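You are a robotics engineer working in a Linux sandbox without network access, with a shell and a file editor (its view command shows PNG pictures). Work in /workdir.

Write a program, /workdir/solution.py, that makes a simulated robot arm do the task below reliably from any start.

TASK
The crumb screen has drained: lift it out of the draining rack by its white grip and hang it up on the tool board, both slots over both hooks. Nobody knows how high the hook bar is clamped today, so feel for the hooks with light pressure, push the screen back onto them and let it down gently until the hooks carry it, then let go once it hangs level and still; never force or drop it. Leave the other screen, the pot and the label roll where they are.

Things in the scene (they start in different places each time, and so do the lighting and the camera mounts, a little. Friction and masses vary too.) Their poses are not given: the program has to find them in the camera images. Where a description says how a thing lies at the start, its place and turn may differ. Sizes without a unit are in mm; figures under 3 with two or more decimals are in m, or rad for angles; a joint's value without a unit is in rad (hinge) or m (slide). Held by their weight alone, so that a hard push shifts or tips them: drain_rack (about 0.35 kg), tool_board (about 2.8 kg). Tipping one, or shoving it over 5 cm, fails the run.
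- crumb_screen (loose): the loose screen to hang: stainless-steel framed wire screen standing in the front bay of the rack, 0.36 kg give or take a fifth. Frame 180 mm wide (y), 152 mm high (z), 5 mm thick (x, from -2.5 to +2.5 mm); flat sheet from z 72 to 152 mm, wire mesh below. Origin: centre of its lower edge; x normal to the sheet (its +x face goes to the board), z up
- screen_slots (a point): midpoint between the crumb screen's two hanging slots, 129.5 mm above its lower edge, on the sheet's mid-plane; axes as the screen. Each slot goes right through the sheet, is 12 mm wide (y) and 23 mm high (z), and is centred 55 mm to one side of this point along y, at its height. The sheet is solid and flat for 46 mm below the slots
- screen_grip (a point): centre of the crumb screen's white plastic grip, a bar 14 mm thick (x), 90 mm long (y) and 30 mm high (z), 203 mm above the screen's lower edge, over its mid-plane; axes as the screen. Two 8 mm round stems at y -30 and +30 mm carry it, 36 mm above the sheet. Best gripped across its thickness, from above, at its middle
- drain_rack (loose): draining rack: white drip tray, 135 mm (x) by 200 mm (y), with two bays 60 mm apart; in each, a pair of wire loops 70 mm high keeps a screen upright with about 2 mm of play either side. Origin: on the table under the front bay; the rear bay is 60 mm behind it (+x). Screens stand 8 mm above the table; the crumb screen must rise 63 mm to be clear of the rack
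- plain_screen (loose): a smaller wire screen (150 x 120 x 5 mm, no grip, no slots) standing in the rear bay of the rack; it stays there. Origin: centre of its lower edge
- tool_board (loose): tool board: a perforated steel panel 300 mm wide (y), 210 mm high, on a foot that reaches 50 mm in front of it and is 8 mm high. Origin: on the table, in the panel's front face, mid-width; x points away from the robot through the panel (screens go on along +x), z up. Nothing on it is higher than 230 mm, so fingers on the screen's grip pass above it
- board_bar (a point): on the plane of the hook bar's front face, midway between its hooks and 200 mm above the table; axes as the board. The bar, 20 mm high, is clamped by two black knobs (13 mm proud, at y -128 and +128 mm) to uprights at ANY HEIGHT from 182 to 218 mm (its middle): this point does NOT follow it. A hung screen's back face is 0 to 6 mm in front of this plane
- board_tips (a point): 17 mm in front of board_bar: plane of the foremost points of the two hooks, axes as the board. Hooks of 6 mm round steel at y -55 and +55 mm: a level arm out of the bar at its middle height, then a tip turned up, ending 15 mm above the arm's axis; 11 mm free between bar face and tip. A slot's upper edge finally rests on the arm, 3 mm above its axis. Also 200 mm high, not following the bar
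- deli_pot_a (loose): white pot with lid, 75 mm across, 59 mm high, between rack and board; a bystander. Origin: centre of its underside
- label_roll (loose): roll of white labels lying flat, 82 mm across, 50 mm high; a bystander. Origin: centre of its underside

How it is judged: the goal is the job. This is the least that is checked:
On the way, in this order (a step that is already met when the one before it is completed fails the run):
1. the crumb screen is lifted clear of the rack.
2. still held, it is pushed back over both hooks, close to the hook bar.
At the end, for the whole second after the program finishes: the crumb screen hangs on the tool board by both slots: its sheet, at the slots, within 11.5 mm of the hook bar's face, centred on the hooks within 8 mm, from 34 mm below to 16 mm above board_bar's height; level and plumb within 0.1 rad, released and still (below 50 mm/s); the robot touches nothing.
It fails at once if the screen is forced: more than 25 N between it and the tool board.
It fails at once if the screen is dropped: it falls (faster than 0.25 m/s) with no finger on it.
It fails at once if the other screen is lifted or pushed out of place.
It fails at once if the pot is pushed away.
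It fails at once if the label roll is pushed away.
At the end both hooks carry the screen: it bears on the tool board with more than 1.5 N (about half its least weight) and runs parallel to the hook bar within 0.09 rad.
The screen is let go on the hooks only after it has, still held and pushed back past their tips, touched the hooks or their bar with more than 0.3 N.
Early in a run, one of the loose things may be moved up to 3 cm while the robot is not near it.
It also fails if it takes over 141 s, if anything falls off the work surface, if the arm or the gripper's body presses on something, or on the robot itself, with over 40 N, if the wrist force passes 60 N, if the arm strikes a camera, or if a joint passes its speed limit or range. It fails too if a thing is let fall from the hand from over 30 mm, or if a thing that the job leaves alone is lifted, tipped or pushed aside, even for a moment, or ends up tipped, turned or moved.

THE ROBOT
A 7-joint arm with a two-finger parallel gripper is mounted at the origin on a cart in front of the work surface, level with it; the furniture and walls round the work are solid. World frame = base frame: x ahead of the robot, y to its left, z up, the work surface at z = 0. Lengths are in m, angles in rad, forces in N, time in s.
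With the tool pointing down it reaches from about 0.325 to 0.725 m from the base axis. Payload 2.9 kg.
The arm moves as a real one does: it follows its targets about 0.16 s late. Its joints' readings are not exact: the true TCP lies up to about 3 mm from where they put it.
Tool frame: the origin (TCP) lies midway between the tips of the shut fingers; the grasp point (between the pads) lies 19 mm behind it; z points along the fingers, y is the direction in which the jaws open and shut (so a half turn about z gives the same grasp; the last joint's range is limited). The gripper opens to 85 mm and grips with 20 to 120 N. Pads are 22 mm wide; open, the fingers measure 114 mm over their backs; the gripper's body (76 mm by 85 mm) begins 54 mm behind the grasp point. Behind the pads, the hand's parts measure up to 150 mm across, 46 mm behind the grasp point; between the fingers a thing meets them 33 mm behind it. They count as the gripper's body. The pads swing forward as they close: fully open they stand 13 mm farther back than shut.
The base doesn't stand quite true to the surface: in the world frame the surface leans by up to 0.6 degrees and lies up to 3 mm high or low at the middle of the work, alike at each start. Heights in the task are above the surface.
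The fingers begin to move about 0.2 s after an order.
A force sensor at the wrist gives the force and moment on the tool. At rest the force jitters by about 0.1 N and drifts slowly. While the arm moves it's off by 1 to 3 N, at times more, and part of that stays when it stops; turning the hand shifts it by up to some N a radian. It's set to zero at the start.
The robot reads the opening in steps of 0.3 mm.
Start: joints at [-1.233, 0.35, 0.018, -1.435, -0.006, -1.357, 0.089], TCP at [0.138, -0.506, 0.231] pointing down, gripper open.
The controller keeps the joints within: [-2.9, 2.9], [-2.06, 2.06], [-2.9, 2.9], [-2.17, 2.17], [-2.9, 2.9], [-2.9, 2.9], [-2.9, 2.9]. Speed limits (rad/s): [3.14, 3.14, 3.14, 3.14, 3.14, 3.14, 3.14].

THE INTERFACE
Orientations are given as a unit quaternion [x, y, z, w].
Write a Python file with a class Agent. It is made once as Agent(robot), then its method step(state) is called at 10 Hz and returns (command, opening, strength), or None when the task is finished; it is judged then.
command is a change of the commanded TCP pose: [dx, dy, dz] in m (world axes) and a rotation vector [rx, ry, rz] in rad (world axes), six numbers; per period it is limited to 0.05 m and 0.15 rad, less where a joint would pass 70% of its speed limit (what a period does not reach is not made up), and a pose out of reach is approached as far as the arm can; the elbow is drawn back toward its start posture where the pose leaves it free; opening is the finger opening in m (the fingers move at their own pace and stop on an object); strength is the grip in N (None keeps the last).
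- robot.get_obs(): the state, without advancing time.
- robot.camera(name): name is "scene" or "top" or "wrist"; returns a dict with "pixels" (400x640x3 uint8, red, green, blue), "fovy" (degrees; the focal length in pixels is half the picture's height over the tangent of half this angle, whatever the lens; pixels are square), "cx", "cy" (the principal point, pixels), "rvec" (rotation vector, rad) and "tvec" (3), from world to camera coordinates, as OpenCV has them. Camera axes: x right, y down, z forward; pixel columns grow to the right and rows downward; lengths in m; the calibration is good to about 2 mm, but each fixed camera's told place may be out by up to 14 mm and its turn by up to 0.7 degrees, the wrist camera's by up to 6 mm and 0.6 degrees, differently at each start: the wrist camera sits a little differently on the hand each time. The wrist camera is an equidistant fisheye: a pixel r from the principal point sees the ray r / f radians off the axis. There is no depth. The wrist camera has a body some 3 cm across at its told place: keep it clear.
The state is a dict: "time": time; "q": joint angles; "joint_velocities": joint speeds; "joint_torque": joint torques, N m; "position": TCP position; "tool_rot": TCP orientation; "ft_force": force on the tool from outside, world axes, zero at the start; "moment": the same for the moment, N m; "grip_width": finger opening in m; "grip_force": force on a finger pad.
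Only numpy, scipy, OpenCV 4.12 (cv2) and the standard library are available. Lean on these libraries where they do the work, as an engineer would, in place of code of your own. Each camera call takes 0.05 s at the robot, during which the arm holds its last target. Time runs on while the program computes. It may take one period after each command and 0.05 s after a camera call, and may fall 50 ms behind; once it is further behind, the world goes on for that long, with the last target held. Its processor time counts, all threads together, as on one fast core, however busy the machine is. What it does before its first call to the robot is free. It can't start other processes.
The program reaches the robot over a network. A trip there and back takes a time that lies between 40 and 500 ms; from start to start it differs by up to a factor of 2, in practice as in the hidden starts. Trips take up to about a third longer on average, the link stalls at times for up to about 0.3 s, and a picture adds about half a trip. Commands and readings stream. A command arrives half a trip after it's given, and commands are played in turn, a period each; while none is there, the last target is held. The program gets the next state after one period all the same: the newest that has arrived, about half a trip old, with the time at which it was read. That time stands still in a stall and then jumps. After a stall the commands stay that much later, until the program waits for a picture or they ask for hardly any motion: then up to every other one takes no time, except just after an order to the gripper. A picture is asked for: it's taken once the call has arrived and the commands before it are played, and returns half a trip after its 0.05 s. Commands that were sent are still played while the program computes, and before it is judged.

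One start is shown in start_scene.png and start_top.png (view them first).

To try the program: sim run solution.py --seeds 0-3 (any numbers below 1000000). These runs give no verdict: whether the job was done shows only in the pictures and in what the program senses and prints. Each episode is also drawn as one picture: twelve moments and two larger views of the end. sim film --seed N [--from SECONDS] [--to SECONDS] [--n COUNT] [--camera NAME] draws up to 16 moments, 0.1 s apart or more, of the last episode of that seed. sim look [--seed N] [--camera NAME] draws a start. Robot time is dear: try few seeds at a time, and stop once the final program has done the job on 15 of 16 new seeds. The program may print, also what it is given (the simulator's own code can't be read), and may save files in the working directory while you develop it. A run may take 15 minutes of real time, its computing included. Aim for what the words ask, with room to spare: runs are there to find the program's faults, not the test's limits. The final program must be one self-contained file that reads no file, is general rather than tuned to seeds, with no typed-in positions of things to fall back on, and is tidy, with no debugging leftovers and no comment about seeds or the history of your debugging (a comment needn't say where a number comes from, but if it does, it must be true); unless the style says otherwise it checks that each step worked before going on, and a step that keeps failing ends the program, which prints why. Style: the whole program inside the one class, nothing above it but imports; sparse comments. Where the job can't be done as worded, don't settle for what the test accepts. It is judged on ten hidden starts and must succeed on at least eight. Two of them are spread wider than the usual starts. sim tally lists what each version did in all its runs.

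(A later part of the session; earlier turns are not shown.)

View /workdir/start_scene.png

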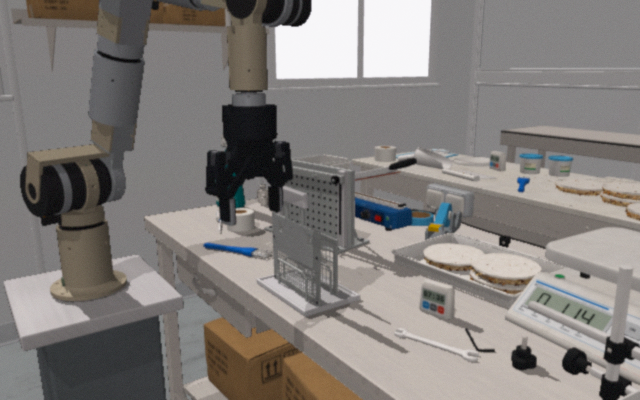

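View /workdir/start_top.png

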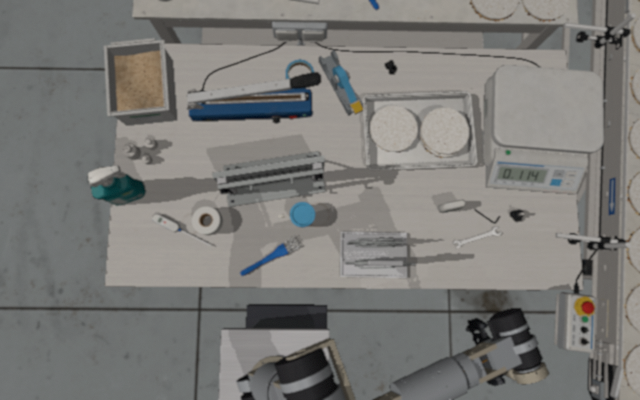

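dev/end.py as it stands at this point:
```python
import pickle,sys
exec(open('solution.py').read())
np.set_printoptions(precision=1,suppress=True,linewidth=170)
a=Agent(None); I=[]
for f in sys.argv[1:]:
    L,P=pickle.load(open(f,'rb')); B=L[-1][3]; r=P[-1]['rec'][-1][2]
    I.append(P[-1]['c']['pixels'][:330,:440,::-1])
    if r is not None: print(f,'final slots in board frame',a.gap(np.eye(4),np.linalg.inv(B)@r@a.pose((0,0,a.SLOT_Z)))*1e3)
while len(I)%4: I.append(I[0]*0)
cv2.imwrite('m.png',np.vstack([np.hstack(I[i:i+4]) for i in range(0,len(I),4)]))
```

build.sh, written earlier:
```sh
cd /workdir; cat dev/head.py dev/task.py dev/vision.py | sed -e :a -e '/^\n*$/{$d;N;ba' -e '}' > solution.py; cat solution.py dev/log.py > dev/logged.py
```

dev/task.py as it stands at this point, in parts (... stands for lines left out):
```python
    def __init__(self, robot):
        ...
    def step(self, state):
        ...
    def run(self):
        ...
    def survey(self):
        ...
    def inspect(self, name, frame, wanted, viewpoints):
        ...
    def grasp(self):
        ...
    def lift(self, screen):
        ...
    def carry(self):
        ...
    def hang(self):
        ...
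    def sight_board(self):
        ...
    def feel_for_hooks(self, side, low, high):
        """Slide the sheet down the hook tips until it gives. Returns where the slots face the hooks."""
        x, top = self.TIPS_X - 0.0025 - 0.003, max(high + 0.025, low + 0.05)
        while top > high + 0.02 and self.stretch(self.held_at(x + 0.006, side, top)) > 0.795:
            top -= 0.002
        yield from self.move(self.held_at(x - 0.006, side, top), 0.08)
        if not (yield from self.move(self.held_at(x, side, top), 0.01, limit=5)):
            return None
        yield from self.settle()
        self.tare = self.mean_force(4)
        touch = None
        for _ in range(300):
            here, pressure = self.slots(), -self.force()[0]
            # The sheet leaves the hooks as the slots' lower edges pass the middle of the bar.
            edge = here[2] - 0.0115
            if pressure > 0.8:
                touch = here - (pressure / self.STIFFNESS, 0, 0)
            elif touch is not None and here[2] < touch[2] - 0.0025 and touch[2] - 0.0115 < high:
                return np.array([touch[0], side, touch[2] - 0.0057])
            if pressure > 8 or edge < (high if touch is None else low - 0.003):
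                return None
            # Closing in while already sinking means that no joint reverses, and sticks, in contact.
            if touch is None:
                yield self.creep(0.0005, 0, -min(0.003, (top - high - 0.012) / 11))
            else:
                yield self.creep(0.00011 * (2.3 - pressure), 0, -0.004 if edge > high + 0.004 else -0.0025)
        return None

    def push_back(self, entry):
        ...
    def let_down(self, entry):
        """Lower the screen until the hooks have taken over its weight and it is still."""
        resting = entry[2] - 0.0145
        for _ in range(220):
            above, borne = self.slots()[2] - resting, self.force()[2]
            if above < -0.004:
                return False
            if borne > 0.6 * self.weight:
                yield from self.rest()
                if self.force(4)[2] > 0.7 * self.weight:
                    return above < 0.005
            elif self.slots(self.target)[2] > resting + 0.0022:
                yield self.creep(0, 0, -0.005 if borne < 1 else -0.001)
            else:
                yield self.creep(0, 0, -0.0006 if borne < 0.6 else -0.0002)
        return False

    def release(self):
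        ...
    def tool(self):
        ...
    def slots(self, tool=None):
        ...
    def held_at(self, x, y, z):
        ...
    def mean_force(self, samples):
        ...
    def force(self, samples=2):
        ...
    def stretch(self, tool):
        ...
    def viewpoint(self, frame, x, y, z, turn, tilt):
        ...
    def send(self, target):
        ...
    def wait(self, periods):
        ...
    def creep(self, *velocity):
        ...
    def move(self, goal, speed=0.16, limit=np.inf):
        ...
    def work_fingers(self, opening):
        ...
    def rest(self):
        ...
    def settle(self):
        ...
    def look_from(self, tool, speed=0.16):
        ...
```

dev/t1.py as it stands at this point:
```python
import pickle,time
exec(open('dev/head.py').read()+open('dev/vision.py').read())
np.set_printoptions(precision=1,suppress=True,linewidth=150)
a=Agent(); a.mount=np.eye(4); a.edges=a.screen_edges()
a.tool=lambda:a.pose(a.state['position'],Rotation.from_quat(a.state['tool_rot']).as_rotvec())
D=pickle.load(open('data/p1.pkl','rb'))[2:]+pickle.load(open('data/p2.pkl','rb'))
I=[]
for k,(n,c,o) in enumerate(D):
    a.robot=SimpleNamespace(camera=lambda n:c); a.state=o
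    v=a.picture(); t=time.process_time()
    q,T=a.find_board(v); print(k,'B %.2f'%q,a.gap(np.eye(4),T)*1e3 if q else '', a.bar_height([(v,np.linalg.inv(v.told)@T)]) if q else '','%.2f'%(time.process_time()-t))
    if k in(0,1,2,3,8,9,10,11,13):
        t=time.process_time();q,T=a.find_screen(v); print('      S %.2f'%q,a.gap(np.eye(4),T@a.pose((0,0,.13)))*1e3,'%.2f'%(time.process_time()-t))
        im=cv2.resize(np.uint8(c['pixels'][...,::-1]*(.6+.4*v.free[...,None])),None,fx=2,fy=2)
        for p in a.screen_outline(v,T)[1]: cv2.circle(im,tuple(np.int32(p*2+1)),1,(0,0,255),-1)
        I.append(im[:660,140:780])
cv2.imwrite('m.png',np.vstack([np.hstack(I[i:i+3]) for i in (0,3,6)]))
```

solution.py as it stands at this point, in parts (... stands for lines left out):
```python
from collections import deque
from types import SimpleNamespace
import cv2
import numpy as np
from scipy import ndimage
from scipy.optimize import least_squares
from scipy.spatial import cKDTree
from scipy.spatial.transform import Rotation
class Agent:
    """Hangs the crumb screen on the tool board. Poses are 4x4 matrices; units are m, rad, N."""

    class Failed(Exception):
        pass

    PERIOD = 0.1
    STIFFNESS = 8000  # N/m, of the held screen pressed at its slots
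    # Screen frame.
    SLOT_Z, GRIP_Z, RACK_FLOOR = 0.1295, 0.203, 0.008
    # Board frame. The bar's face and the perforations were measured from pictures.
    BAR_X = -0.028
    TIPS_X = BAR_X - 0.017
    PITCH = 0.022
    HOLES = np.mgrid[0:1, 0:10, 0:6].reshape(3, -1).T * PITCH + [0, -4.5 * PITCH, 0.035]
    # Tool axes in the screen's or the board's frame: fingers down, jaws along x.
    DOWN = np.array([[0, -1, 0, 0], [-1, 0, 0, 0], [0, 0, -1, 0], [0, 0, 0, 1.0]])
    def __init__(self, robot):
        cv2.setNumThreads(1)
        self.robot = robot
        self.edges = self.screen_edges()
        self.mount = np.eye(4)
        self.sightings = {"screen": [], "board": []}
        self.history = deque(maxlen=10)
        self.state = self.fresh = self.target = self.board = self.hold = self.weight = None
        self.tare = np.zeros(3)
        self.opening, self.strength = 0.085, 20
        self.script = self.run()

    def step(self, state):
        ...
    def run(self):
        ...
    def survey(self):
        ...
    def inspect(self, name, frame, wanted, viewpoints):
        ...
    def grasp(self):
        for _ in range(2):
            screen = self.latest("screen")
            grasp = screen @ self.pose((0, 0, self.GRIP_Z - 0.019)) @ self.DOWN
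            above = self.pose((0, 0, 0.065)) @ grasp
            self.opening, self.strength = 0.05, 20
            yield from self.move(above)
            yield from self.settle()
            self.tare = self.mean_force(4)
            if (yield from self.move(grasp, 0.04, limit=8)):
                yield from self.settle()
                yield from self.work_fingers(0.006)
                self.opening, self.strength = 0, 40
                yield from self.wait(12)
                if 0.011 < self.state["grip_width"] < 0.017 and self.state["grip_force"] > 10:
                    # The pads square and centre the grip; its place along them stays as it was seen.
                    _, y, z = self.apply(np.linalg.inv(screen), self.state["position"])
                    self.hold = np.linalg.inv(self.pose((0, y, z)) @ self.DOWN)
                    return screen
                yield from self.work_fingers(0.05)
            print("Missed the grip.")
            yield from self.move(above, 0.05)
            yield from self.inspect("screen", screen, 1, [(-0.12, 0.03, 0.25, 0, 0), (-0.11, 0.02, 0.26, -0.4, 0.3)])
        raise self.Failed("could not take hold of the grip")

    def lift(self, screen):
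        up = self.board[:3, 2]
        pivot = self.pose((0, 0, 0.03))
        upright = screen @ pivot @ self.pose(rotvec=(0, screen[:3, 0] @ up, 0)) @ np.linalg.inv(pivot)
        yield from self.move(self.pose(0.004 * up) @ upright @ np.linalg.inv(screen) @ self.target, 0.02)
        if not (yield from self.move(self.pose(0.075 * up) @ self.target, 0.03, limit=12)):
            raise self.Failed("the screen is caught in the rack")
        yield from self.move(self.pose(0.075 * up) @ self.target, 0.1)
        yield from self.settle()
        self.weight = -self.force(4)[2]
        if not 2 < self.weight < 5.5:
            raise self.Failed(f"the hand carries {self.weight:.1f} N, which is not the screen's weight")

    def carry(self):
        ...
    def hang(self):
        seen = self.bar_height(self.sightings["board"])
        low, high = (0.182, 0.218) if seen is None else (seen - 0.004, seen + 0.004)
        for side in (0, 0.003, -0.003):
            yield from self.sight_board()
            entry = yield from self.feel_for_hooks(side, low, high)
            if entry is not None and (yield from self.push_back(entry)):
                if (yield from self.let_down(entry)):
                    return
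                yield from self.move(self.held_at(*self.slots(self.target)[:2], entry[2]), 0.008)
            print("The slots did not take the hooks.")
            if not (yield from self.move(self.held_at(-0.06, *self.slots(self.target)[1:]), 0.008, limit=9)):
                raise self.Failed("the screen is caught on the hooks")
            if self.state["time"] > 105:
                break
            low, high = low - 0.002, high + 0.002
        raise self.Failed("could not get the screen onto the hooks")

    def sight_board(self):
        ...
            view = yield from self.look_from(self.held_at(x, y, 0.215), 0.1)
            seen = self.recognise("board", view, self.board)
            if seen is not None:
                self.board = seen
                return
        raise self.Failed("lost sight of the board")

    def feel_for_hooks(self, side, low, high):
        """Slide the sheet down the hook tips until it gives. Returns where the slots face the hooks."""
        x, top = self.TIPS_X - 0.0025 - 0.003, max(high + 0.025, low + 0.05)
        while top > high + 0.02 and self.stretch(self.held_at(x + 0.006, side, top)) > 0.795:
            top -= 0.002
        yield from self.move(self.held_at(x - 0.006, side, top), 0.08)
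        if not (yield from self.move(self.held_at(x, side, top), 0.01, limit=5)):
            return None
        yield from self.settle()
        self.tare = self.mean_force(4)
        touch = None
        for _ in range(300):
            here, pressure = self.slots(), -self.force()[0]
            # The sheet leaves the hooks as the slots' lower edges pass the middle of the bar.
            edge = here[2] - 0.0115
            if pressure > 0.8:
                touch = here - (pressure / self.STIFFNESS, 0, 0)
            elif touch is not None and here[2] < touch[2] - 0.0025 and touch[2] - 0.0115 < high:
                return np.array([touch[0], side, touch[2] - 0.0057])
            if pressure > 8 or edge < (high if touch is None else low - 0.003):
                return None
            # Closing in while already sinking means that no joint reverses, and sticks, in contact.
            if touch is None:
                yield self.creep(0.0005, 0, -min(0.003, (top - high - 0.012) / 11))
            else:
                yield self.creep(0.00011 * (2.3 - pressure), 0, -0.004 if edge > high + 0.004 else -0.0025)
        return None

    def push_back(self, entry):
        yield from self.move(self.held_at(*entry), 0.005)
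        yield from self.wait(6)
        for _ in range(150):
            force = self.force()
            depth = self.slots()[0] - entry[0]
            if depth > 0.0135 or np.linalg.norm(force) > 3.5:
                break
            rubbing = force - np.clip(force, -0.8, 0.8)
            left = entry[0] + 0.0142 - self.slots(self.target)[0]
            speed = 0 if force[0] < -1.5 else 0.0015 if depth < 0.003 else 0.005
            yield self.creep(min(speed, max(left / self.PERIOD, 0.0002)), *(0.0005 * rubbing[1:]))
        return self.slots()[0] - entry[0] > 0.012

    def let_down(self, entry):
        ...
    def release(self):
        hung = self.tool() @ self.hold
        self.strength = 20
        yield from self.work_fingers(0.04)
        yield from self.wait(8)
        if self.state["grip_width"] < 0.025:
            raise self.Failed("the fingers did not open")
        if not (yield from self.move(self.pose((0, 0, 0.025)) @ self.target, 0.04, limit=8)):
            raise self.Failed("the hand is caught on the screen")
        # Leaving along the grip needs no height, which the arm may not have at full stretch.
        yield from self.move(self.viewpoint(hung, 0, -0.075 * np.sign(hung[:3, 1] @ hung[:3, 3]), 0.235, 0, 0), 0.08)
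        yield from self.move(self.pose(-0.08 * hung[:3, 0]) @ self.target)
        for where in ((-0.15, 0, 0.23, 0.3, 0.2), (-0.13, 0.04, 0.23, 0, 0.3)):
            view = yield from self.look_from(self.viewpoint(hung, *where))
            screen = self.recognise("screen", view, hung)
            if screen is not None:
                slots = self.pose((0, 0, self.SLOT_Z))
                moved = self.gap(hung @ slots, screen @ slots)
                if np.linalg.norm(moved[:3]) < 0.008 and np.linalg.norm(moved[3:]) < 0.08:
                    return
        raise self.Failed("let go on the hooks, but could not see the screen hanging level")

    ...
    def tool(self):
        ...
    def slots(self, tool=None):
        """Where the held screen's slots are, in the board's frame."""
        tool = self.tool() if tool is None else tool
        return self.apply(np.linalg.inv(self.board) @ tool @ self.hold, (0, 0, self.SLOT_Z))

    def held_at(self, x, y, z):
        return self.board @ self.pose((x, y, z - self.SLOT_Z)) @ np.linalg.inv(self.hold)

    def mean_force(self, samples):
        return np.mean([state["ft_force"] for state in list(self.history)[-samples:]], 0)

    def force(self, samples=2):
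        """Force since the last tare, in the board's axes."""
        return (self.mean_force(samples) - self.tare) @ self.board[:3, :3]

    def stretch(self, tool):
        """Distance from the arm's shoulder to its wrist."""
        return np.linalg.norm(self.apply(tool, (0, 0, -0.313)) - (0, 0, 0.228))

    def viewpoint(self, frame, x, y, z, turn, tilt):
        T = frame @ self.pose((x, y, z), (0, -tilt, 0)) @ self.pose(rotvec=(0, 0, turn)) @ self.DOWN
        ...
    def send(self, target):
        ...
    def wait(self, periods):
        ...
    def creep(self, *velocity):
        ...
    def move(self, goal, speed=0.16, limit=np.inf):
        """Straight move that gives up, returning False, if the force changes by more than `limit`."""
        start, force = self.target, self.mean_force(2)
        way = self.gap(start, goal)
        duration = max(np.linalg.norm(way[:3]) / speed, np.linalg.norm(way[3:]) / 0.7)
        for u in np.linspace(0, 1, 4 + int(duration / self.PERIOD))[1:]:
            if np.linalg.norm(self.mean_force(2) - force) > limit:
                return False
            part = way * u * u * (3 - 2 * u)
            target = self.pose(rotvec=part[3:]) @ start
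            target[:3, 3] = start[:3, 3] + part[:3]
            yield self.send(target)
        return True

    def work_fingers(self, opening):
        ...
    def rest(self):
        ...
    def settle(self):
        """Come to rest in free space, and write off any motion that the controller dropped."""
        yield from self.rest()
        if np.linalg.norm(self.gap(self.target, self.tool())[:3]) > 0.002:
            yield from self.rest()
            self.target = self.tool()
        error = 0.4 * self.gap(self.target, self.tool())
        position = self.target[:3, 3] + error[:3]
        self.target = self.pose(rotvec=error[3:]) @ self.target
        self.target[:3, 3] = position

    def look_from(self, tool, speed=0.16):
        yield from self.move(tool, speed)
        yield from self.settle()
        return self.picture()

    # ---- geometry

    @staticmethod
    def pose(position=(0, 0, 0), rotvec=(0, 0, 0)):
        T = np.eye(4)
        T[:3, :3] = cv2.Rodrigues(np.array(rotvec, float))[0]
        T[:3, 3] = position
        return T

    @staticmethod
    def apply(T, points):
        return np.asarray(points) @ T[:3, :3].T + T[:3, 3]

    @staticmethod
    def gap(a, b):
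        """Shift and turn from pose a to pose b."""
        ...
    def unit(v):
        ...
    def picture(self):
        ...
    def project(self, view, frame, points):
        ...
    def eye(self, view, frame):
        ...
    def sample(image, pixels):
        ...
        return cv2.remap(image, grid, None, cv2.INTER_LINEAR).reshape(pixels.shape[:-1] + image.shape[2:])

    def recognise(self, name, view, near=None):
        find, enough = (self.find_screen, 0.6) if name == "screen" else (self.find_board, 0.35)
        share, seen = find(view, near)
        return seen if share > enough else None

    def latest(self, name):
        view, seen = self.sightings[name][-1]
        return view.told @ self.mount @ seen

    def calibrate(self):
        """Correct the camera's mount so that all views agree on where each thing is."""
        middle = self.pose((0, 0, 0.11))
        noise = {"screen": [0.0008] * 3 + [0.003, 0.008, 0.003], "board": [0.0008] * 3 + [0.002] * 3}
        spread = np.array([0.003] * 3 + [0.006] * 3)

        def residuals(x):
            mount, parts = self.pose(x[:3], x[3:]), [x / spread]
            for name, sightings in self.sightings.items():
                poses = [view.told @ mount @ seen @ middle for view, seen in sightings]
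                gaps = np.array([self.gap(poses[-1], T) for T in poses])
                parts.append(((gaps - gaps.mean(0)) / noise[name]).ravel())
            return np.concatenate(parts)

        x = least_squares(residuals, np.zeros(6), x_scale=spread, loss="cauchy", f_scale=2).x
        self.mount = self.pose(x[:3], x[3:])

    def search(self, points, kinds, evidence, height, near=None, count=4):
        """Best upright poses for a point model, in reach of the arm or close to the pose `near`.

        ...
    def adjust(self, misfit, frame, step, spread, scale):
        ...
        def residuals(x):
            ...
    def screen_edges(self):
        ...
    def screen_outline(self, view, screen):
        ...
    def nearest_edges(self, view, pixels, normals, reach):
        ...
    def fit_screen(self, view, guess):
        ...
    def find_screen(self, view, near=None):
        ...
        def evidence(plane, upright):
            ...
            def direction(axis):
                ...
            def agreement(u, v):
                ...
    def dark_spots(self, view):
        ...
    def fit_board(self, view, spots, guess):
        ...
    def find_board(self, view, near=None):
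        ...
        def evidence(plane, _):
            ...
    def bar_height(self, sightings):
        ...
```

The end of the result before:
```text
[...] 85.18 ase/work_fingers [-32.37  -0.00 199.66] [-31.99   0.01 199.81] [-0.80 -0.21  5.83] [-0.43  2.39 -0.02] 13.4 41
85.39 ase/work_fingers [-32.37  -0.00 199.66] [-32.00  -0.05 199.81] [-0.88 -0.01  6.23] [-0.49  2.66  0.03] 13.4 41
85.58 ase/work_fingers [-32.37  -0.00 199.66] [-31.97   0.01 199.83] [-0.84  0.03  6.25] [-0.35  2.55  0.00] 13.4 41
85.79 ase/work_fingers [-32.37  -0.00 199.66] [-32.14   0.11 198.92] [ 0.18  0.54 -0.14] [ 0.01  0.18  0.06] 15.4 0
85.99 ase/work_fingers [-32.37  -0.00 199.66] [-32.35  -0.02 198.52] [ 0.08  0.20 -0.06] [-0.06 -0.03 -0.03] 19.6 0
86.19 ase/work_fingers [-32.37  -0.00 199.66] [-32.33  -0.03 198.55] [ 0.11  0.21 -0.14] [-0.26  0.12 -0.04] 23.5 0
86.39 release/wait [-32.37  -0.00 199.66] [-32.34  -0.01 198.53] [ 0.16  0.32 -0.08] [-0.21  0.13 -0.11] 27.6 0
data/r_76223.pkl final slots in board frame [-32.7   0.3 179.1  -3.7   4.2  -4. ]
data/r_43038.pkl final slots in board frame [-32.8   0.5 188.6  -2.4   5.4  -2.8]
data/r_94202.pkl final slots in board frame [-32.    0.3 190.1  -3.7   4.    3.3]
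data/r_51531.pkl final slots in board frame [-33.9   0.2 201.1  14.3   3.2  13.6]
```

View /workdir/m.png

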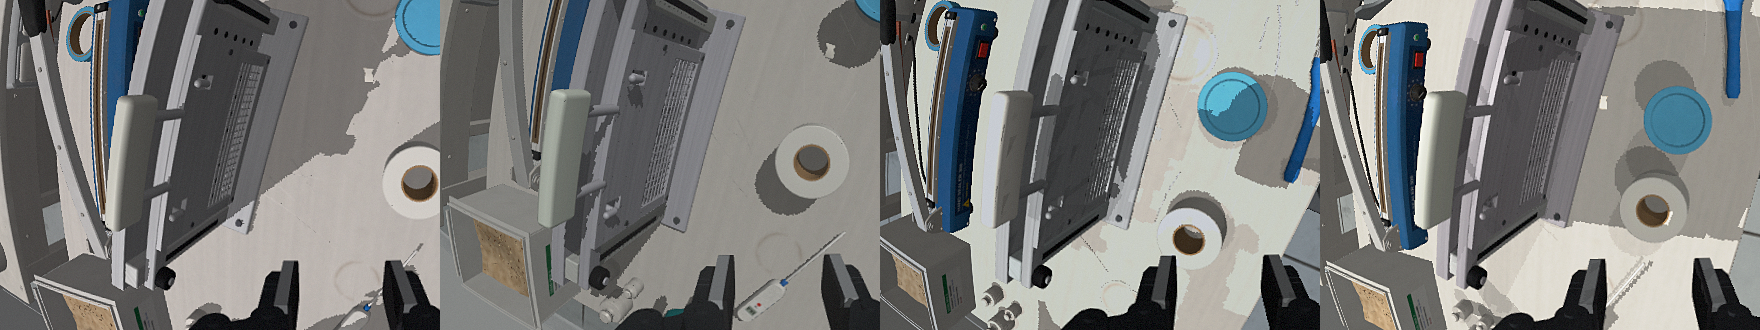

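```bash
cd /workdir; python3 - <<'E'
s=open('dev/task.py').read()
s=s.replace('''            if pressure > 0.8:
                touch =''','''            if pressure > 0.8:
                if touch is None:
                    # Take back the advance that is still on its way to the arm.
                    yield self.creep(-0.003, 0, -0.003)
                touch =''')
s=s.replace("0.00011 * (2.3 - pressure)","0.00011 * (2.1 - pressure)")
i=s.index("            if borne > 0.6 * self.weight:"); j=s.index("        return False\n\n    def release")
s=s[:i]+'''            if borne > 0.7:
                yield from self.rest()
                missing = self.weight - self.force(4)[2]
                if missing < 0.25 * self.weight:
                    return above < 0.005
                yield from self.move(self.pose((0, 0, -missing / self.STIFFNESS)) @ self.target)
            else:
                yield self.creep(0, 0, -0.005 if self.slots(self.target)[2] > resting + 0.0025 else -0.0006)
'''+s[j:]
s=s.replace('''        resting = entry[2] - 0.0145
        for _ in range(220):
''','''        resting, deadline = entry[2] - 0.0145, self.state["time"] + 25
        while self.state["time"] < deadline:
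''')
s=s.replace("touch[2] - 0.0057","touch[2] - 0.0052")
open('dev/task.py','w').write(s)
E
sh dev/build.sh
(cat dev/logged.py; cat <<'E'
_B2 = Agent
class Agent(_B2):
    def carry(s):
        s.hold = s.hold @ s.pose((0, 0.0048, 0))
        yield from super().carry()
E
) > dev/fault_side.py
(cat dev/logged.py; cat <<'E'
_B2 = Agent
class Agent(_B2):
    def bar_height(s, a):
        super().bar_height(a)
E
) > dev/fault_knobs.py
sim run dev/fault_side.py --seeds 21; sim run dev/fault_knobs.py --seeds 9
```

```text
seed 21: ran (115.42 s, 2.48 s of it while the program computed)
  peaks (forces smoothed over 0.04 s; joint_speed as a share of its limit): {'wrist_N': 4.08, 'joint_speed': 0.36}
  printed:
    0b:0.24 0s:0.90 1b:0.93 2b:1.00 3b:0.98 4s:0.86 5s:0.90 6s:0.83 mount [-0.4  2.5 -0.1 -1.6 -3.7 -1.9]
       screen [ 442.  -229.6  114.3   12.1    3.  -195.3] ptp [ 0.1  0.6  1.   1.  11.1  2.8]
       board [679.6 -41.8 108.2  12.3  -2.5  69.8] ptp [0.2 0.1 0.4 0.7 0.2 0. ]
    bar 0.20750000000000002 weight 2.9613325941446655
    7b:0.98 68.3 entry None
    The slots did not take the hooks.
    8b:0.98 91.8 entry [-47.5   3.  205.1]
    105.2 down True [-33.    3.1 205. ] [0.1 0.5 3.9] [ 0.5  0.4 -0.2]
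    9s:0.89 The screen hangs on both hooks.
    log /workdir/data/r_36327.pkl t=112.8
       F grasp [-0.6 -0.7 -0.7] [1.2 1.  2.5];   F lift [-0.4 -0.6 -3.4] [0.8 0.2 2.5];   F feel [-3.  -0.8 -3.5] [ 1.   0.8 -2. ];   F push [ 0.1 -0.3 -3. ] [ 0.7  0.9 -2.5];   F let_down [-0.  -0.4 -2.9] [0.6 1.6 0.9];   F release [-0.  -1.  -0.4] [1.1 1.2 1.9];
seed 21 drawn, picture: /workdir/pics/film_11_21.png
1 run
seed 9: ran (95.64 s, 2.42 s of it while the program computed)
  peaks (forces smoothed over 0.04 s; joint_speed as a share of its limit): {'wrist_N': 4.75, 'joint_speed': 0.36}
  printed:
    0b:0.09 0s:0.98 1b:1.00 2b:1.00 3b:1.00 4s:0.91 5s:0.92 6s:0.88 mount [-2.5  0.1 -0.4 -5.9 -0.9 -6.3]
       screen [ 464.7 -229.9  114.7   -0.1    6.6 -197.6] ptp [ 0.6  0.6  1.5 10.  12.8  5.9]
       board [604.7  64.4 108.3  11.5  -3.8 109. ] ptp [0.2 0.1 0.5 0.9 0.7 0.6]
    bar 0.21050000000000002 weight 3.9707794320464913
    7b:0.98 71.3 entry [-46.9   0.  208.2]
    84.6 down True [-32.5   0.1 208.3] [-0.8  0.6  3.8] [-1.5  1.1 -0.2]
    8s:0.83 The screen hangs on both hooks.
    log /workdir/data/r_36099.pkl t=92.9
       F grasp [-0.7 -1.  -1.9] [0.4 0.5 1.3];   F lift [-0.7 -0.9 -5.1] [0.8 0.2 1.5];   F feel [-2.9 -1.  -5. ] [ 0.4  0.5 -3.6];   F push [-0.8 -0.5 -4.9] [-0.1 -0.  -4.1];   F let_down [-1.  -0.3 -4.5] [-0.2  0.3 -1.5];   F release [-1.7 -1.3 -1.3] [0.2 2.  1.1];
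seed 9 drawn, picture: /workdir/pics/film_12_9.png
1 run
```

```bash
cd /workdir; python3 - <<'E'
import pickle,glob
exec(open('solution.py').read())
np.set_printoptions(precision=2,suppress=True,linewidth=170)
for f in sorted(glob.glob('data/r_*.pkl')):
    L,P=pickle.load(open(f,'rb')); B=L[-1][3][:3,:3]
    g=lambda c:np.array([np.r_[l[0]['ft_force']@B,l[0]['moment']@B] for l in L if c(l[2])])
    t=g(lambda p:'feel_for_hooks/settle' in p)[-4:].mean(0); A=g(lambda p:p.endswith('feel_for_hooks'))-t; U=g(lambda p:p.endswith('push_back'))-t
    T=np.diff([l[0]['time'] for l in L if 'feel' in l[2]])
    print(f,'lever',np.polyfit(-A[:,0],A[:,4],1),'free fx',U[:,0].min().round(2),U[:,0].max().round(2),'my/.26',np.r_[U[:,4].min(),U[:,4].max()]/.26,'fz',np.r_[U[:,2].min(),U[:,2].max()],'stalls',(T==0).sum(), 'pic',round(min(b[0]['time']-a[0]['time'] for a,b in zip(L,L[1:]) if any(a[0] is p['st'] for p in P)),2))
E
python3 dev/end.py data/r_{36327,36099}.pkl
```

```text
data/r_10103.pkl lever [ 0.28 -0.02] free fx -0.3 0.12 my/.26 [-0.04  0.12] fz [-0.75 -0.15] stalls 0 pic 0.85
data/r_36099.pkl lever [ 0.26 -0.01] free fx -0.48 0.03 my/.26 [-0.12  0.1 ] fz [-0.29  0.43] stalls 1 pic 1.02
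data/r_36327.pkl lever [0.26 0.03] free fx -0.01 0.58 my/.26 [-0.1   0.13] fz [-0.11  0.42] stalls 0 pic 0.93
data/r_43038.pkl lever [0.26 0.04] free fx -0.1 0.44 my/.26 [-0.13  0.06] fz [-0.32  0.3 ] stalls 0 pic 0.78
data/r_51531.pkl lever [0.27 0.  ] free fx -0.15 0.65 my/.26 [-0.    0.14] fz [-0.18  0.54] stalls 1 pic 1.01
data/r_76223.pkl lever [ 0.27 -0.  ] free fx -0.28 0.24 my/.26 [-0.16  0.07] fz [-0.47  0.2 ] stalls 1 pic 0.91
data/r_94202.pkl lever [ 0.27 -0.  ] free fx -0.25 0.34 my/.26 [-0.08  0.07] fz [0.06 0.68] stalls 1 pic 1.03
data/r_36327.pkl final slots in board frame [-33.   -2.4 197.7  -1.7   4.6  -0.8]
data/r_36099.pkl final slots in board frame [-33.8  -1.4 201.   -5.    1.4   4.5]
```

```bash
cd /workdir; python3 - <<'E'
s=open('dev/task.py').read()
def rep(a,b):
    global s
    assert a in s,a
    s=s.replace(a,b)
rep("self.tare = np.zeros(3)","self.tare = np.zeros(6)")
rep("self.tare = self.mean_force(4)","self.tare = self.load(4)")
i=s.index("    def mean_force"); j=s.index("    def stretch")
s=s[:i]+'''    def load(self, samples=2):
        return np.mean([np.r_[state["ft_force"], state["moment"]] for state in list(self.history)[-samples:]], 0)

    def force(self, samples=2):
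        """Force since the last tare, in the board's axes."""
        return (self.load(samples) - self.tare)[:3] @ self.board[:3, :3]

    def pressure(self):
        """Push of the sheet on the hooks, from the moment, which drifts less than the force."""
        return (self.load(1) - self.tare)[3:] @ self.board[:3, 1] / self.LEVER

'''+s[j:]
rep("self.mean_force(2)","self.load()[:3]")
rep("self.slots(), -self.force()[0]","self.slots(), self.pressure()")
rep("if pressure > 0.8:","if pressure > 0.7:")
rep("speed = 0 if force[0] < -1.5 else","speed = 0 if self.pressure() > 1.5 else")
rep("force - np.clip(force, -0.8, 0.8)","force - np.clip(force, -1.2, 1.2)")
rep("for _ in range(150):\n            force","for _ in range(90):\n            force")
i=s.index("        resting, deadline ="); j=s.index("    def release")
s=s[:i]+'''        resting, deadline = entry[2] - 0.0145, self.state["time"] + 25
        yield from self.move(self.held_at(*self.slots(self.target)[:2], resting + 0.003), 0.005, limit=3)
        yield from self.rest()
        if self.force(4)[2] < 1.2:
            self.tare = self.load(4)
        while self.state["time"] < deadline:
            above = self.slots()[2] - resting
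            if above < -0.004:
                return False
            if self.force()[2] < 0.8:
                yield self.creep(0, 0, -0.0006)
                continue
            yield from self.rest()
            missing = self.weight - self.force(4)[2]
            if missing < 0.25 * self.weight:
                return above < 0.005
            yield from self.move(self.pose((0, 0, -missing / self.STIFFNESS)) @ self.target)
        return False

'''+s[j:]
rep('self.state["time"] > 105','self.state["time"] > 100')
rep('''        for where in ((-0.15, 0, 0.23, 0.3, 0.2), (-0.13, 0.04, 0.23, 0, 0.3)):
''','''        for where in ((-0.15, 0, 0.23, 0.3, 0.2), (-0.13, 0.04, 0.23, 0, 0.3)):
            if self.state["time"] > 132:
                raise self.Failed("let go on the hooks, but no time is left to look at the result")
''')
rep("if not 2 < self.weight < 5.5","if not 1.8 < self.weight < 6")
open('dev/task.py','w').write(s)
s=open('dev/head.py').read()
rep("    # Screen frame.\n","    LEVER = 0.265  # from the wrist sensor to the hooks\n    # Screen frame.\n"); open('dev/head.py','w').write(s)
s=open('dev/vision.py').read()
i=s.index("    def latest"); j=s.index("        x = least_squares(residuals, np.zeros(6), x_scale=spread, loss")
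s=s[:i]+'''    def scatter(self, name, mount):
        """Pose of a thing's middle in the last view, and how each view differs from that."""
        poses = [view.told @ mount @ seen @ self.pose(self.MIDDLE) for view, seen in self.sightings[name]]
        return poses[-1], np.array([self.gap(poses[-1], T) for T in poses])

    def latest(self, name):
        last, gaps = self.scatter(name, self.mount)
        unmoved = np.linalg.norm(gaps[:, :3], axis=1) < 0.003
        return self.moved(last, np.median(gaps[unmoved], axis=0)) @ self.pose(-self.MIDDLE)

    def calibrate(self):
        """Correct the camera's mount so that all views agree on where each thing is."""
        noise = {"screen": [0.0008] * 3 + [0.003, 0.008, 0.003], "board": [0.0008] * 3 + [0.002] * 3}
        spread = np.array([0.003] * 3 + [0.006] * 3)

        def residuals(x):
            parts = [x / spread]
            for name in self.sightings:
                _, gaps = self.scatter(name, self.pose(x[:3], x[3:]))
                parts.append(((gaps - gaps.mean(0)) / noise[name]).ravel())
            return np.concatenate(parts)

'''+s[j:]
rep('''    @staticmethod
    def unit''','''    def moved(self, T, gap):
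        result = self.pose(rotvec=gap[3:]) @ T
        result[:3, 3] = T[:3, 3] + gap[:3]
        return result

    @staticmethod
    def unit''')
open('dev/vision.py','w').write(s)
s=open('dev/head.py').read()
rep("    # Screen frame.\n","    MIDDLE = np.array([0, 0, 0.11])\n    # Screen frame.\n"); open('dev/head.py','w').write(s)
s=open('dev/task.py').read()
rep('''            part = way * u * u * (3 - 2 * u)
            target = self.pose(rotvec=part[3:]) @ start
            target[:3, 3] = start[:3, 3] + part[:3]
            yield self.send(target)
''','''            yield self.send(self.moved(start, way * u * u * (3 - 2 * u)))
''')
rep('''        error = 0.4 * self.gap(self.target, self.tool())
        position = self.target[:3, 3] + error[:3]
        self.target = self.pose(rotvec=error[3:]) @ self.target
        self.target[:3, 3] = position
''','''        self.target = self.moved(self.target, 0.4 * self.gap(self.target, self.tool()))
''')
rep('''                moved = self.gap(hung @ slots, screen @ slots)
                if np.linalg.norm(moved[:3]) < 0.008 and np.linalg.norm(moved[3:]) < 0.08:''','''                change = self.gap(hung @ slots, screen @ slots)
                if np.linalg.norm(change[:3]) < 0.008 and np.linalg.norm(change[3:]) < 0.08:''')
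open('dev/task.py','w').write(s)
E
sh dev/build.sh; sed -n 1,310p solution.py; sim run dev/logged.py --seeds 100-103
```

```text
from collections import deque
from types import SimpleNamespace

import cv2
import numpy as np
from scipy import ndimage
from scipy.optimize import least_squares
from scipy.spatial import cKDTree
from scipy.spatial.transform import Rotation


class Agent:
    """Hangs the crumb screen on the tool board. Poses are 4x4 matrices; units are m, rad, N."""

    class Failed(Exception):
        pass

    PERIOD = 0.1
    STIFFNESS = 8000  # N/m, of the held screen pressed at its slots
    LEVER = 0.265  # from the wrist sensor to the hooks
    MIDDLE = np.array([0, 0, 0.11])
    # Screen frame.
    SLOT_Z, GRIP_Z, RACK_FLOOR = 0.1295, 0.203, 0.008
    # Board frame. The bar's face and the perforations were measured from pictures.
    BAR_X = -0.028
    TIPS_X = BAR_X - 0.017
    PITCH = 0.022
    HOLES = np.mgrid[0:1, 0:10, 0:6].reshape(3, -1).T * PITCH + [0, -4.5 * PITCH, 0.035]
    # Tool axes in the screen's or the board's frame: fingers down, jaws along x.
    DOWN = np.array([[0, -1, 0, 0], [-1, 0, 0, 0], [0, 0, -1, 0], [0, 0, 0, 1.0]])

    def __init__(self, robot):
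        cv2.setNumThreads(1)
        self.robot = robot
        self.edges = self.screen_edges()
        self.mount = np.eye(4)
        self.sightings = {"screen": [], "board": []}
        self.history = deque(maxlen=10)
        self.state = self.fresh = self.target = self.board = self.hold = self.weight = None
        self.tare = np.zeros(6)
        self.opening, self.strength = 0.085, 20
        self.script = self.run()

    def step(self, state):
        self.fresh = not self.history or state["time"] > self.state["time"]
        self.state = state
        if self.fresh:
            self.history.append(state)
        try:
            return next(self.script, None)
        except self.Failed as reason:
            print("Stopped:", reason)
            return None

    # ---- the job

    def run(self):
        self.target = self.tool()
        screen, board = yield from self.survey()
        yield from self.inspect("board", board, 2, [
            (-0.16, 0.01, 0.27, -0.6, 0.4), (-0.19, -0.04, 0.28, 0.3, 0.3),
            (-0.2, 0, 0.27, -0.2, 0.3), (-0.16, -0.05, 0.27, -0.6, 0.4)])
        yield from self.inspect("screen", screen, 3, [
            (-0.08, 0.04, 0.27, -0.9, 0.35), (-0.14, -0.02, 0.26, 0.5, 0.35), (-0.12, 0.03, 0.25, 0, 0),
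            (-0.11, 0.02, 0.26, -0.4, 0.3), (-0.14, 0, 0.26, 0, 0.2)])
        self.calibrate()
        self.board = self.latest("board")
        screen = yield from self.grasp()
        yield from self.lift(screen)
        yield from self.carry()
        yield from self.hang()
        yield from self.release()
        print("The screen hangs on both hooks.")

    def survey(self):
        """Sweep the wrist camera across the arm's reach until both things have been seen."""
        yield from self.move(self.pose((0, 0, 0.08)) @ self.target)
        found = {}
        for bearing, radius, turn in ((-0.68, 0.42, -1.0), (-0.05, 0.39, -0.7), (0.4, 0.39, -0.3),
                                      (0.1, 0.48, -0.6), (-0.5, 0.33, -1.0), (-0.9, 0.38, -0.4)):
            x, y = radius * np.cos(bearing), radius * np.sin(bearing)
            view = yield from self.look_from(self.viewpoint(np.eye(4), x, y, 0.32, turn, 0.38))
            for name in sorted(self.sightings.keys() - found.keys()):
                seen = self.recognise(name, view)
                if seen is not None:
                    found[name] = seen
            if len(found) == 2:
                return found["screen"], found["board"]
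        raise self.Failed("could not find the " + " or the ".join(self.sightings.keys() - found.keys()))

    def inspect(self, name, frame, wanted, viewpoints):
        self.sightings[name] = sightings = []
        for where in viewpoints:
            view = yield from self.look_from(self.viewpoint(frame, *where))
            seen = self.recognise(name, view, frame)
            if seen is None:
                seen = self.recognise(name, view)
            if seen is not None:
                frame = seen
                sightings.append((view, np.linalg.inv(view.told @ self.mount) @ seen))
            if len(sightings) == wanted:
                return
        if len(sightings) < min(wanted, 2):
            raise self.Failed(f"could not make out the {name} from close by")

    def grasp(self):
        for _ in range(2):
            screen = self.latest("screen")
            grasp = screen @ self.pose((0, 0, self.GRIP_Z - 0.019)) @ self.DOWN
            above = self.pose((0, 0, 0.065)) @ grasp
            self.opening, self.strength = 0.05, 20
            yield from self.move(above)
            yield from self.settle()
            self.tare = self.load(4)
            if (yield from self.move(grasp, 0.04, limit=8)):
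                yield from self.settle()
                yield from self.work_fingers(0.006)
                self.opening, self.strength = 0, 40
                yield from self.wait(12)
                if 0.011 < self.state["grip_width"] < 0.017 and self.state["grip_force"] > 10:
                    # The pads square and centre the grip; its place along them stays as it was seen.
                    _, y, z = self.apply(np.linalg.inv(screen), self.state["position"])
                    self.hold = np.linalg.inv(self.pose((0, y, z)) @ self.DOWN)
                    return screen
                yield from self.work_fingers(0.05)
            print("Missed the grip.")
            yield from self.move(above, 0.05)
            yield from self.inspect("screen", screen, 1, [(-0.12, 0.03, 0.25, 0, 0), (-0.11, 0.02, 0.26, -0.4, 0.3)])
        raise self.Failed("could not take hold of the grip")

    def lift(self, screen):
        up = self.board[:3, 2]
        pivot = self.pose((0, 0, 0.03))
        upright = screen @ pivot @ self.pose(rotvec=(0, screen[:3, 0] @ up, 0)) @ np.linalg.inv(pivot)
        yield from self.move(self.pose(0.004 * up) @ upright @ np.linalg.inv(screen) @ self.target, 0.02)
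        if not (yield from self.move(self.pose(0.075 * up) @ self.target, 0.03, limit=12)):
            raise self.Failed("the screen is caught in the rack")
        yield from self.move(self.pose(0.075 * up) @ self.target, 0.1)
        yield from self.settle()
        self.weight = -self.force(4)[2]
        if not 1.8 < self.weight < 6:
            raise self.Failed(f"the hand carries {self.weight:.1f} N, which is not the screen's weight")

    def carry(self):
        x, y, z = self.slots(self.target)
        if x > -0.12:
            yield from self.move(self.held_at(-0.13, y, z), 0.1)
        yield from self.move(self.held_at(-0.17, 0, z), 0.12)

    def hang(self):
        seen = self.bar_height(self.sightings["board"])
        low, high = (0.182, 0.218) if seen is None else (seen - 0.004, seen + 0.004)
        for side in (0, 0.003, -0.003):
            yield from self.sight_board()
            entry = yield from self.feel_for_hooks(side, low, high)
            if entry is not None and (yield from self.push_back(entry)):
                if (yield from self.let_down(entry)):
                    return
                yield from self.move(self.held_at(*self.slots(self.target)[:2], entry[2]), 0.008)
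            print("The slots did not take the hooks.")
            if not (yield from self.move(self.held_at(-0.06, *self.slots(self.target)[1:]), 0.008, limit=9)):
                raise self.Failed("the screen is caught on the hooks")
            if self.state["time"] > 100:
                break
            low, high = low - 0.002, high + 0.002
        raise self.Failed("could not get the screen onto the hooks")

    def sight_board(self):
        for x, y in ((-0.17, 0), (-0.19, 0.02), (-0.15, -0.02)):
            view = yield from self.look_from(self.held_at(x, y, 0.215), 0.1)
            seen = self.recognise("board", view, self.board)
            if seen is not None:
                self.board = seen
                return
        raise self.Failed("lost sight of the board")

    def feel_for_hooks(self, side, low, high):
        """Slide the sheet down the hook tips until it gives. Returns where the slots face the hooks."""
        x, top = self.TIPS_X - 0.0025 - 0.003, max(high + 0.025, low + 0.05)
        while top > high + 0.02 and self.stretch(self.held_at(x + 0.006, side, top)) > 0.795:
            top -= 0.002
        yield from self.move(self.held_at(x - 0.006, side, top), 0.08)
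        if not (yield from self.move(self.held_at(x, side, top), 0.01, limit=5)):
            return None
        yield from self.settle()
        self.tare = self.load(4)
        touch = None
        for _ in range(300):
            here, pressure = self.slots(), self.pressure()
            # The sheet leaves the hooks as the slots' lower edges pass the middle of the bar.
            edge = here[2] - 0.0115
            if pressure > 0.7:
                if touch is None:
                    # Take back the advance that is still on its way to the arm.
                    yield self.creep(-0.003, 0, -0.003)
                touch = here - (pressure / self.STIFFNESS, 0, 0)
            elif touch is not None and here[2] < touch[2] - 0.0025 and touch[2] - 0.0115 < high:
                return np.array([touch[0], side, touch[2] - 0.0052])
            if pressure > 8 or edge < (high if touch is None else low - 0.003):
                return None
            # Closing in while already sinking means that no joint reverses, and sticks, in contact.
            if touch is None:
                yield self.creep(0.0005, 0, -min(0.003, (top - high - 0.012) / 11))
            else:
                yield self.creep(0.00011 * (2.1 - pressure), 0, -0.004 if edge > high + 0.004 else -0.0025)
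        return None

    def push_back(self, entry):
        yield from self.move(self.held_at(*entry), 0.005)
        yield from self.wait(6)
        for _ in range(90):
            force = self.force()
            depth = self.slots()[0] - entry[0]
            if depth > 0.0135 or np.linalg.norm(force) > 3.5:
                break
            rubbing = force - np.clip(force, -1.2, 1.2)
            left = entry[0] + 0.0142 - self.slots(self.target)[0]
            speed = 0 if self.pressure() > 1.5 else 0.0015 if depth < 0.003 else 0.005
            yield self.creep(min(speed, max(left / self.PERIOD, 0.0002)), *(0.0005 * rubbing[1:]))
        return self.slots()[0] - entry[0] > 0.012

    def let_down(self, entry):
        """Lower the screen until the hooks have taken over its weight and it is still."""
        resting, deadline = entry[2] - 0.0145, self.state["time"] + 25
        yield from self.move(self.held_at(*self.slots(self.target)[:2], resting + 0.003), 0.005, limit=3)
        yield from self.rest()
        if self.force(4)[2] < 1.2:
            self.tare = self.load(4)
        while self.state["time"] < deadline:
            above = self.slots()[2] - resting
            if above < -0.004:
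                return False
            if self.force()[2] < 0.8:
                yield self.creep(0, 0, -0.0006)
                continue
            yield from self.rest()
            missing = self.weight - self.force(4)[2]
            if missing < 0.25 * self.weight:
                return above < 0.005
            yield from self.move(self.pose((0, 0, -missing / self.STIFFNESS)) @ self.target)
        return False

    def release(self):
        hung = self.tool() @ self.hold
        self.strength = 20
        yield from self.work_fingers(0.04)
        yield from self.wait(8)
        if self.state["grip_width"] < 0.025:
            raise self.Failed("the fingers did not open")
        if not (yield from self.move(self.pose((0, 0, 0.025)) @ self.target, 0.04, limit=8)):
            raise self.Failed("the hand is caught on the screen")
        # Leaving along the grip needs no height, which the arm may not have at full stretch.
        yield from self.move(self.viewpoint(hung, 0, -0.075 * np.sign(hung[:3, 1] @ hung[:3, 3]), 0.235, 0, 0), 0.08)
        yield from self.move(self.pose(-0.08 * hung[:3, 0]) @ self.target)
        for where in ((-0.15, 0, 0.23, 0.3, 0.2), (-0.13, 0.04, 0.23, 0, 0.3)):
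            if self.state["time"] > 132:
                raise self.Failed("let go on the hooks, but no time is left to look at the result")
            view = yield from self.look_from(self.viewpoint(hung, *where))
            screen = self.recognise("screen", view, hung)
            if screen is not None:
                slots = self.pose((0, 0, self.SLOT_Z))
                change = self.gap(hung @ slots, screen @ slots)
                if np.linalg.norm(change[:3]) < 0.008 and np.linalg.norm(change[3:]) < 0.08:
                    return
        raise self.Failed("let go on the hooks, but could not see the screen hanging level")

    # ---- sensing and moving

    def tool(self):
        return self.pose(self.state["position"], Rotation.from_quat(self.state["tool_rot"]).as_rotvec())

    def slots(self, tool=None):
        """Where the held screen's slots are, in the board's frame."""
        tool = self.tool() if tool is None else tool
        return self.apply(np.linalg.inv(self.board) @ tool @ self.hold, (0, 0, self.SLOT_Z))

    def held_at(self, x, y, z):
        return self.board @ self.pose((x, y, z - self.SLOT_Z)) @ np.linalg.inv(self.hold)

    def load(self, samples=2):
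        return np.mean([np.r_[state["ft_force"], state["moment"]] for state in list(self.history)[-samples:]], 0)

    def force(self, samples=2):
        """Force since the last tare, in the board's axes."""
        return (self.load(samples) - self.tare)[:3] @ self.board[:3, :3]

    def pressure(self):
        """Push of the sheet on the hooks, from the moment, which drifts less than the force."""
        return (self.load(1) - self.tare)[3:] @ self.board[:3, 1] / self.LEVER

    def stretch(self, tool):
        """Distance from the arm's shoulder to its wrist."""
        return np.linalg.norm(self.apply(tool, (0, 0, -0.313)) - (0, 0, 0.228))

    def viewpoint(self, frame, x, y, z, turn, tilt):
        T = frame @ self.pose((x, y, z), (0, -tilt, 0)) @ self.pose(rotvec=(0, 0, turn)) @ self.DOWN
        T[:2, 3] *= max(1, 0.31 / np.hypot(*T[:2, 3]))
        while self.stretch(T) < 0.42:
            T[2, 3] += 0.005
        return T

    def send(self, target):
        command, self.target = self.gap(self.target, target), target
        return command, self.opening, self.strength

    def wait(self, periods):
        for _ in range(periods):
            yield self.send(self.target)

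    def creep(self, *velocity):
seed 100: ran (100.85 s, 2.38 s of it while the program computed)
  peaks (forces smoothed over 0.04 s; joint_speed as a share of its limit): {'wrist_N': 5.17, 'joint_speed': 0.41}
  printed:
    0b:0.00 0s:0.81 1b:0.93 2b:0.97 3b:0.80 4s:0.94 5s:0.91 6s:0.86 mount [ 0.4 -2.4 -1.3 -0.1 -4.5 -0.8]
       screen [ 355.  -314.7  113.7    8.8   -6.7  118.7] ptp [0.6 1.  1.6 0.9 7.5 1. ]
       board [532.9 102.9 107.2  14.5  -1.5  36.8] ptp [0.2 0.2 0.7 0.5 0.6 0.4]
    bar 0.188 weight 3.4344414768929346
    7b:0.82 74.3 entry [-47.    0.  186.5]
    90.7 down True [-32.4   0.2 186.6] [-1.3  0.2  6.8] [0.1 2.2 0.1]
    8s:0.78 The screen hangs on both hooks.
    log /workdir/data/r_17323.pkl t=98.1
       F grasp [-1.4 -0.6 -0.5] [0.9 1.3 2.4];   F lift [-1.1 -0.5 -3.9] [0.3 1.1 5.3];   F feel [-3.3 -0.3 -3.9] [ 0.4  0.6 -2.6];   F push [-0.6 -0.3 -4. ] [ 0.   0.4 -3.2];   F let_down [-1.3 -0.2 -3.8] [0.2 0.4 2.2];   F release [-2.  -0.3 -0.6] [2.8 1.1 5.4];
seed 101: ran (91.42 s, 2.43 s of it while the program computed)
  peaks (forces smoothed over 0.04 s; joint_speed as a share of its limit): {'wrist_N': 4.65, 'joint_speed': 0.36}
  printed:
    0b:0.07 0s:0.95 1b:1.00 2b:1.00 3b:0.97 4s:0.95 5s:0.88 6s:0.89 mount [-0.7 -1.1 -1.2  2.7 -1.4  2.2]
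       screen [ 418.3 -213.7  115.3   12.     0.6  -52.9] ptp [ 0.4  0.9  0.6  1.2 11.7  1.8]
       board [592.1  79.6 108.8  12.1  -2.4 148.7] ptp [0.2 0.2 0.5 0.1 0.1 0.3]
    bar 0.20650000000000002 weight 3.3377414851835483
    7b:0.98 66.5 entry [-46.7   0.  204.2]
    81.8 down True [-32.   -0.1 204.7] [-0.4  0.4  4.4] [ 0.3  0.4 -0.3]
    8s:0.79 The screen hangs on both hooks.
    log /workdir/data/r_5031.pkl t=88.9
       F grasp [-1.2 -0.9 -1. ] [0.4 0.6 2.1];   F lift [-0.6 -0.6 -4.1] [0.4 0.5 4.5];   F feel [-3.3 -0.5 -3.9] [-0.   0.5 -2.7];   F push [-0.7  0.  -3.6] [-0.1  0.9 -3. ];   F let_down [-0.8 -0.1 -3.4] [-0.1  0.7  1.3];   F release [-1.2 -1.  -0.2] [0.2 0.9 2.1];
seed 102: ran (97.83 s, 2.26 s of it while the program computed)
  peaks (forces smoothed over 0.04 s; joint_speed as a share of its limit): {'wrist_N': 5.59, 'joint_speed': 0.36}
  printed:
    0b:0.00 0s:0.70 1b:1.00 2b:1.00 3b:1.00 4s:0.95 5s:0.96 6s:0.87 mount [ 0.6  2.8 -3.3 -1.6 -2.9 -4.1]
       screen [ 439.5 -141.3  111.5    8.2   -2.4   72.9] ptp [1.  0.6 1.8 3.3 7.7 2.8]
       board [623.9 110.6 104.8  11.7  -0.8  62. ] ptp [0.1 0.4 0.5 0.4 0.6 0.7]
    bar 0.21400000000000002 weight 2.9576806126587396
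    7b:0.98 69.7 entry [-47.    0.  213.7]
    86.8 down True [-32.2  -0.2 213.8] [ 0.1 -0.3  5.3] [-1.1 -0.6  0. ]
    8s:0.84 The screen hangs on both hooks.
    log /workdir/data/r_77259.pkl t=95.1
       F grasp [-1.4 -0.7 -0.7] [1.2 1.2 2. ];   F lift [-0.7 -0.6 -3.6] [0.5 1.4 2. ];   F feel [-3.6 -0.5 -3.4] [ 0.2  0.8 -2.2];   F push [-0.8 -0.1 -3.2] [-0.   0.7 -2.6];   F let_down [-0.6 -0.1 -3.4] [0.  0.5 2.4];   F release [-1.1 -0.6 -0.7] [0.4 0.8 5.7];
seed 103: ran (95.48 s, 2.35 s of it while the program computed)
  peaks (forces smoothed over 0.04 s; joint_speed as a share of its limit): {'wrist_N': 8.07, 'joint_speed': 0.37}
  printed:
    0b:0.00 0s:0.89 1b:1.00 2b:1.00 3b:0.97 4s:0.92 5s:0.93 6s:0.86 mount [-2.8 -0.5 -2.6  2.4 -2.7  0.9]
       screen [ 448.3 -279.2  114.    13.6    0.8 -116.1] ptp [ 0.7  0.7  1.5  0.5 12.7  1.6]
       board [644.6 140.8 107.6  16.   -0.9  36.1] ptp [0.2 0.2 0.4 0.5 0.3 0.7]
    bar 0.197 weight 3.8743003037412396
    7b:0.82 69.5 entry [-46.9   0.  195.1]
    85.2 down True [-32.6   0.1 195.4] [-0.6  0.1  3.5] [0.1 1.2 0.2]
    8s:0.84 The screen hangs on both hooks.
    log /workdir/data/r_66820.pkl t=93.1
       F grasp [-0.7 -0.4 -0.9] [0.8 0.7 4.4];   F lift [-0.5 -0.8 -4.7] [0.8 0.6 8.2];   F feel [-2.4 -0.3 -4.4] [ 0.7  0.6 -3.3];   F push [-0.2 -0.3 -4.5] [ 0.7  0.2 -3.7];   F let_down [-0.3 -0.4 -4.3] [ 0.6  0.4 -0.6];   F release [-0.4 -0.5 -1.5] [1.  1.  0.5];
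seed 100 drawn, picture: /workdir/pics/film_16_100.png
seed 101 drawn, picture: /workdir/pics/film_16_101.png
seed 102 drawn, picture: /workdir/pics/film_16_102.png
seed 103 drawn, picture: /workdir/pics/film_16_103.png
4 run
```

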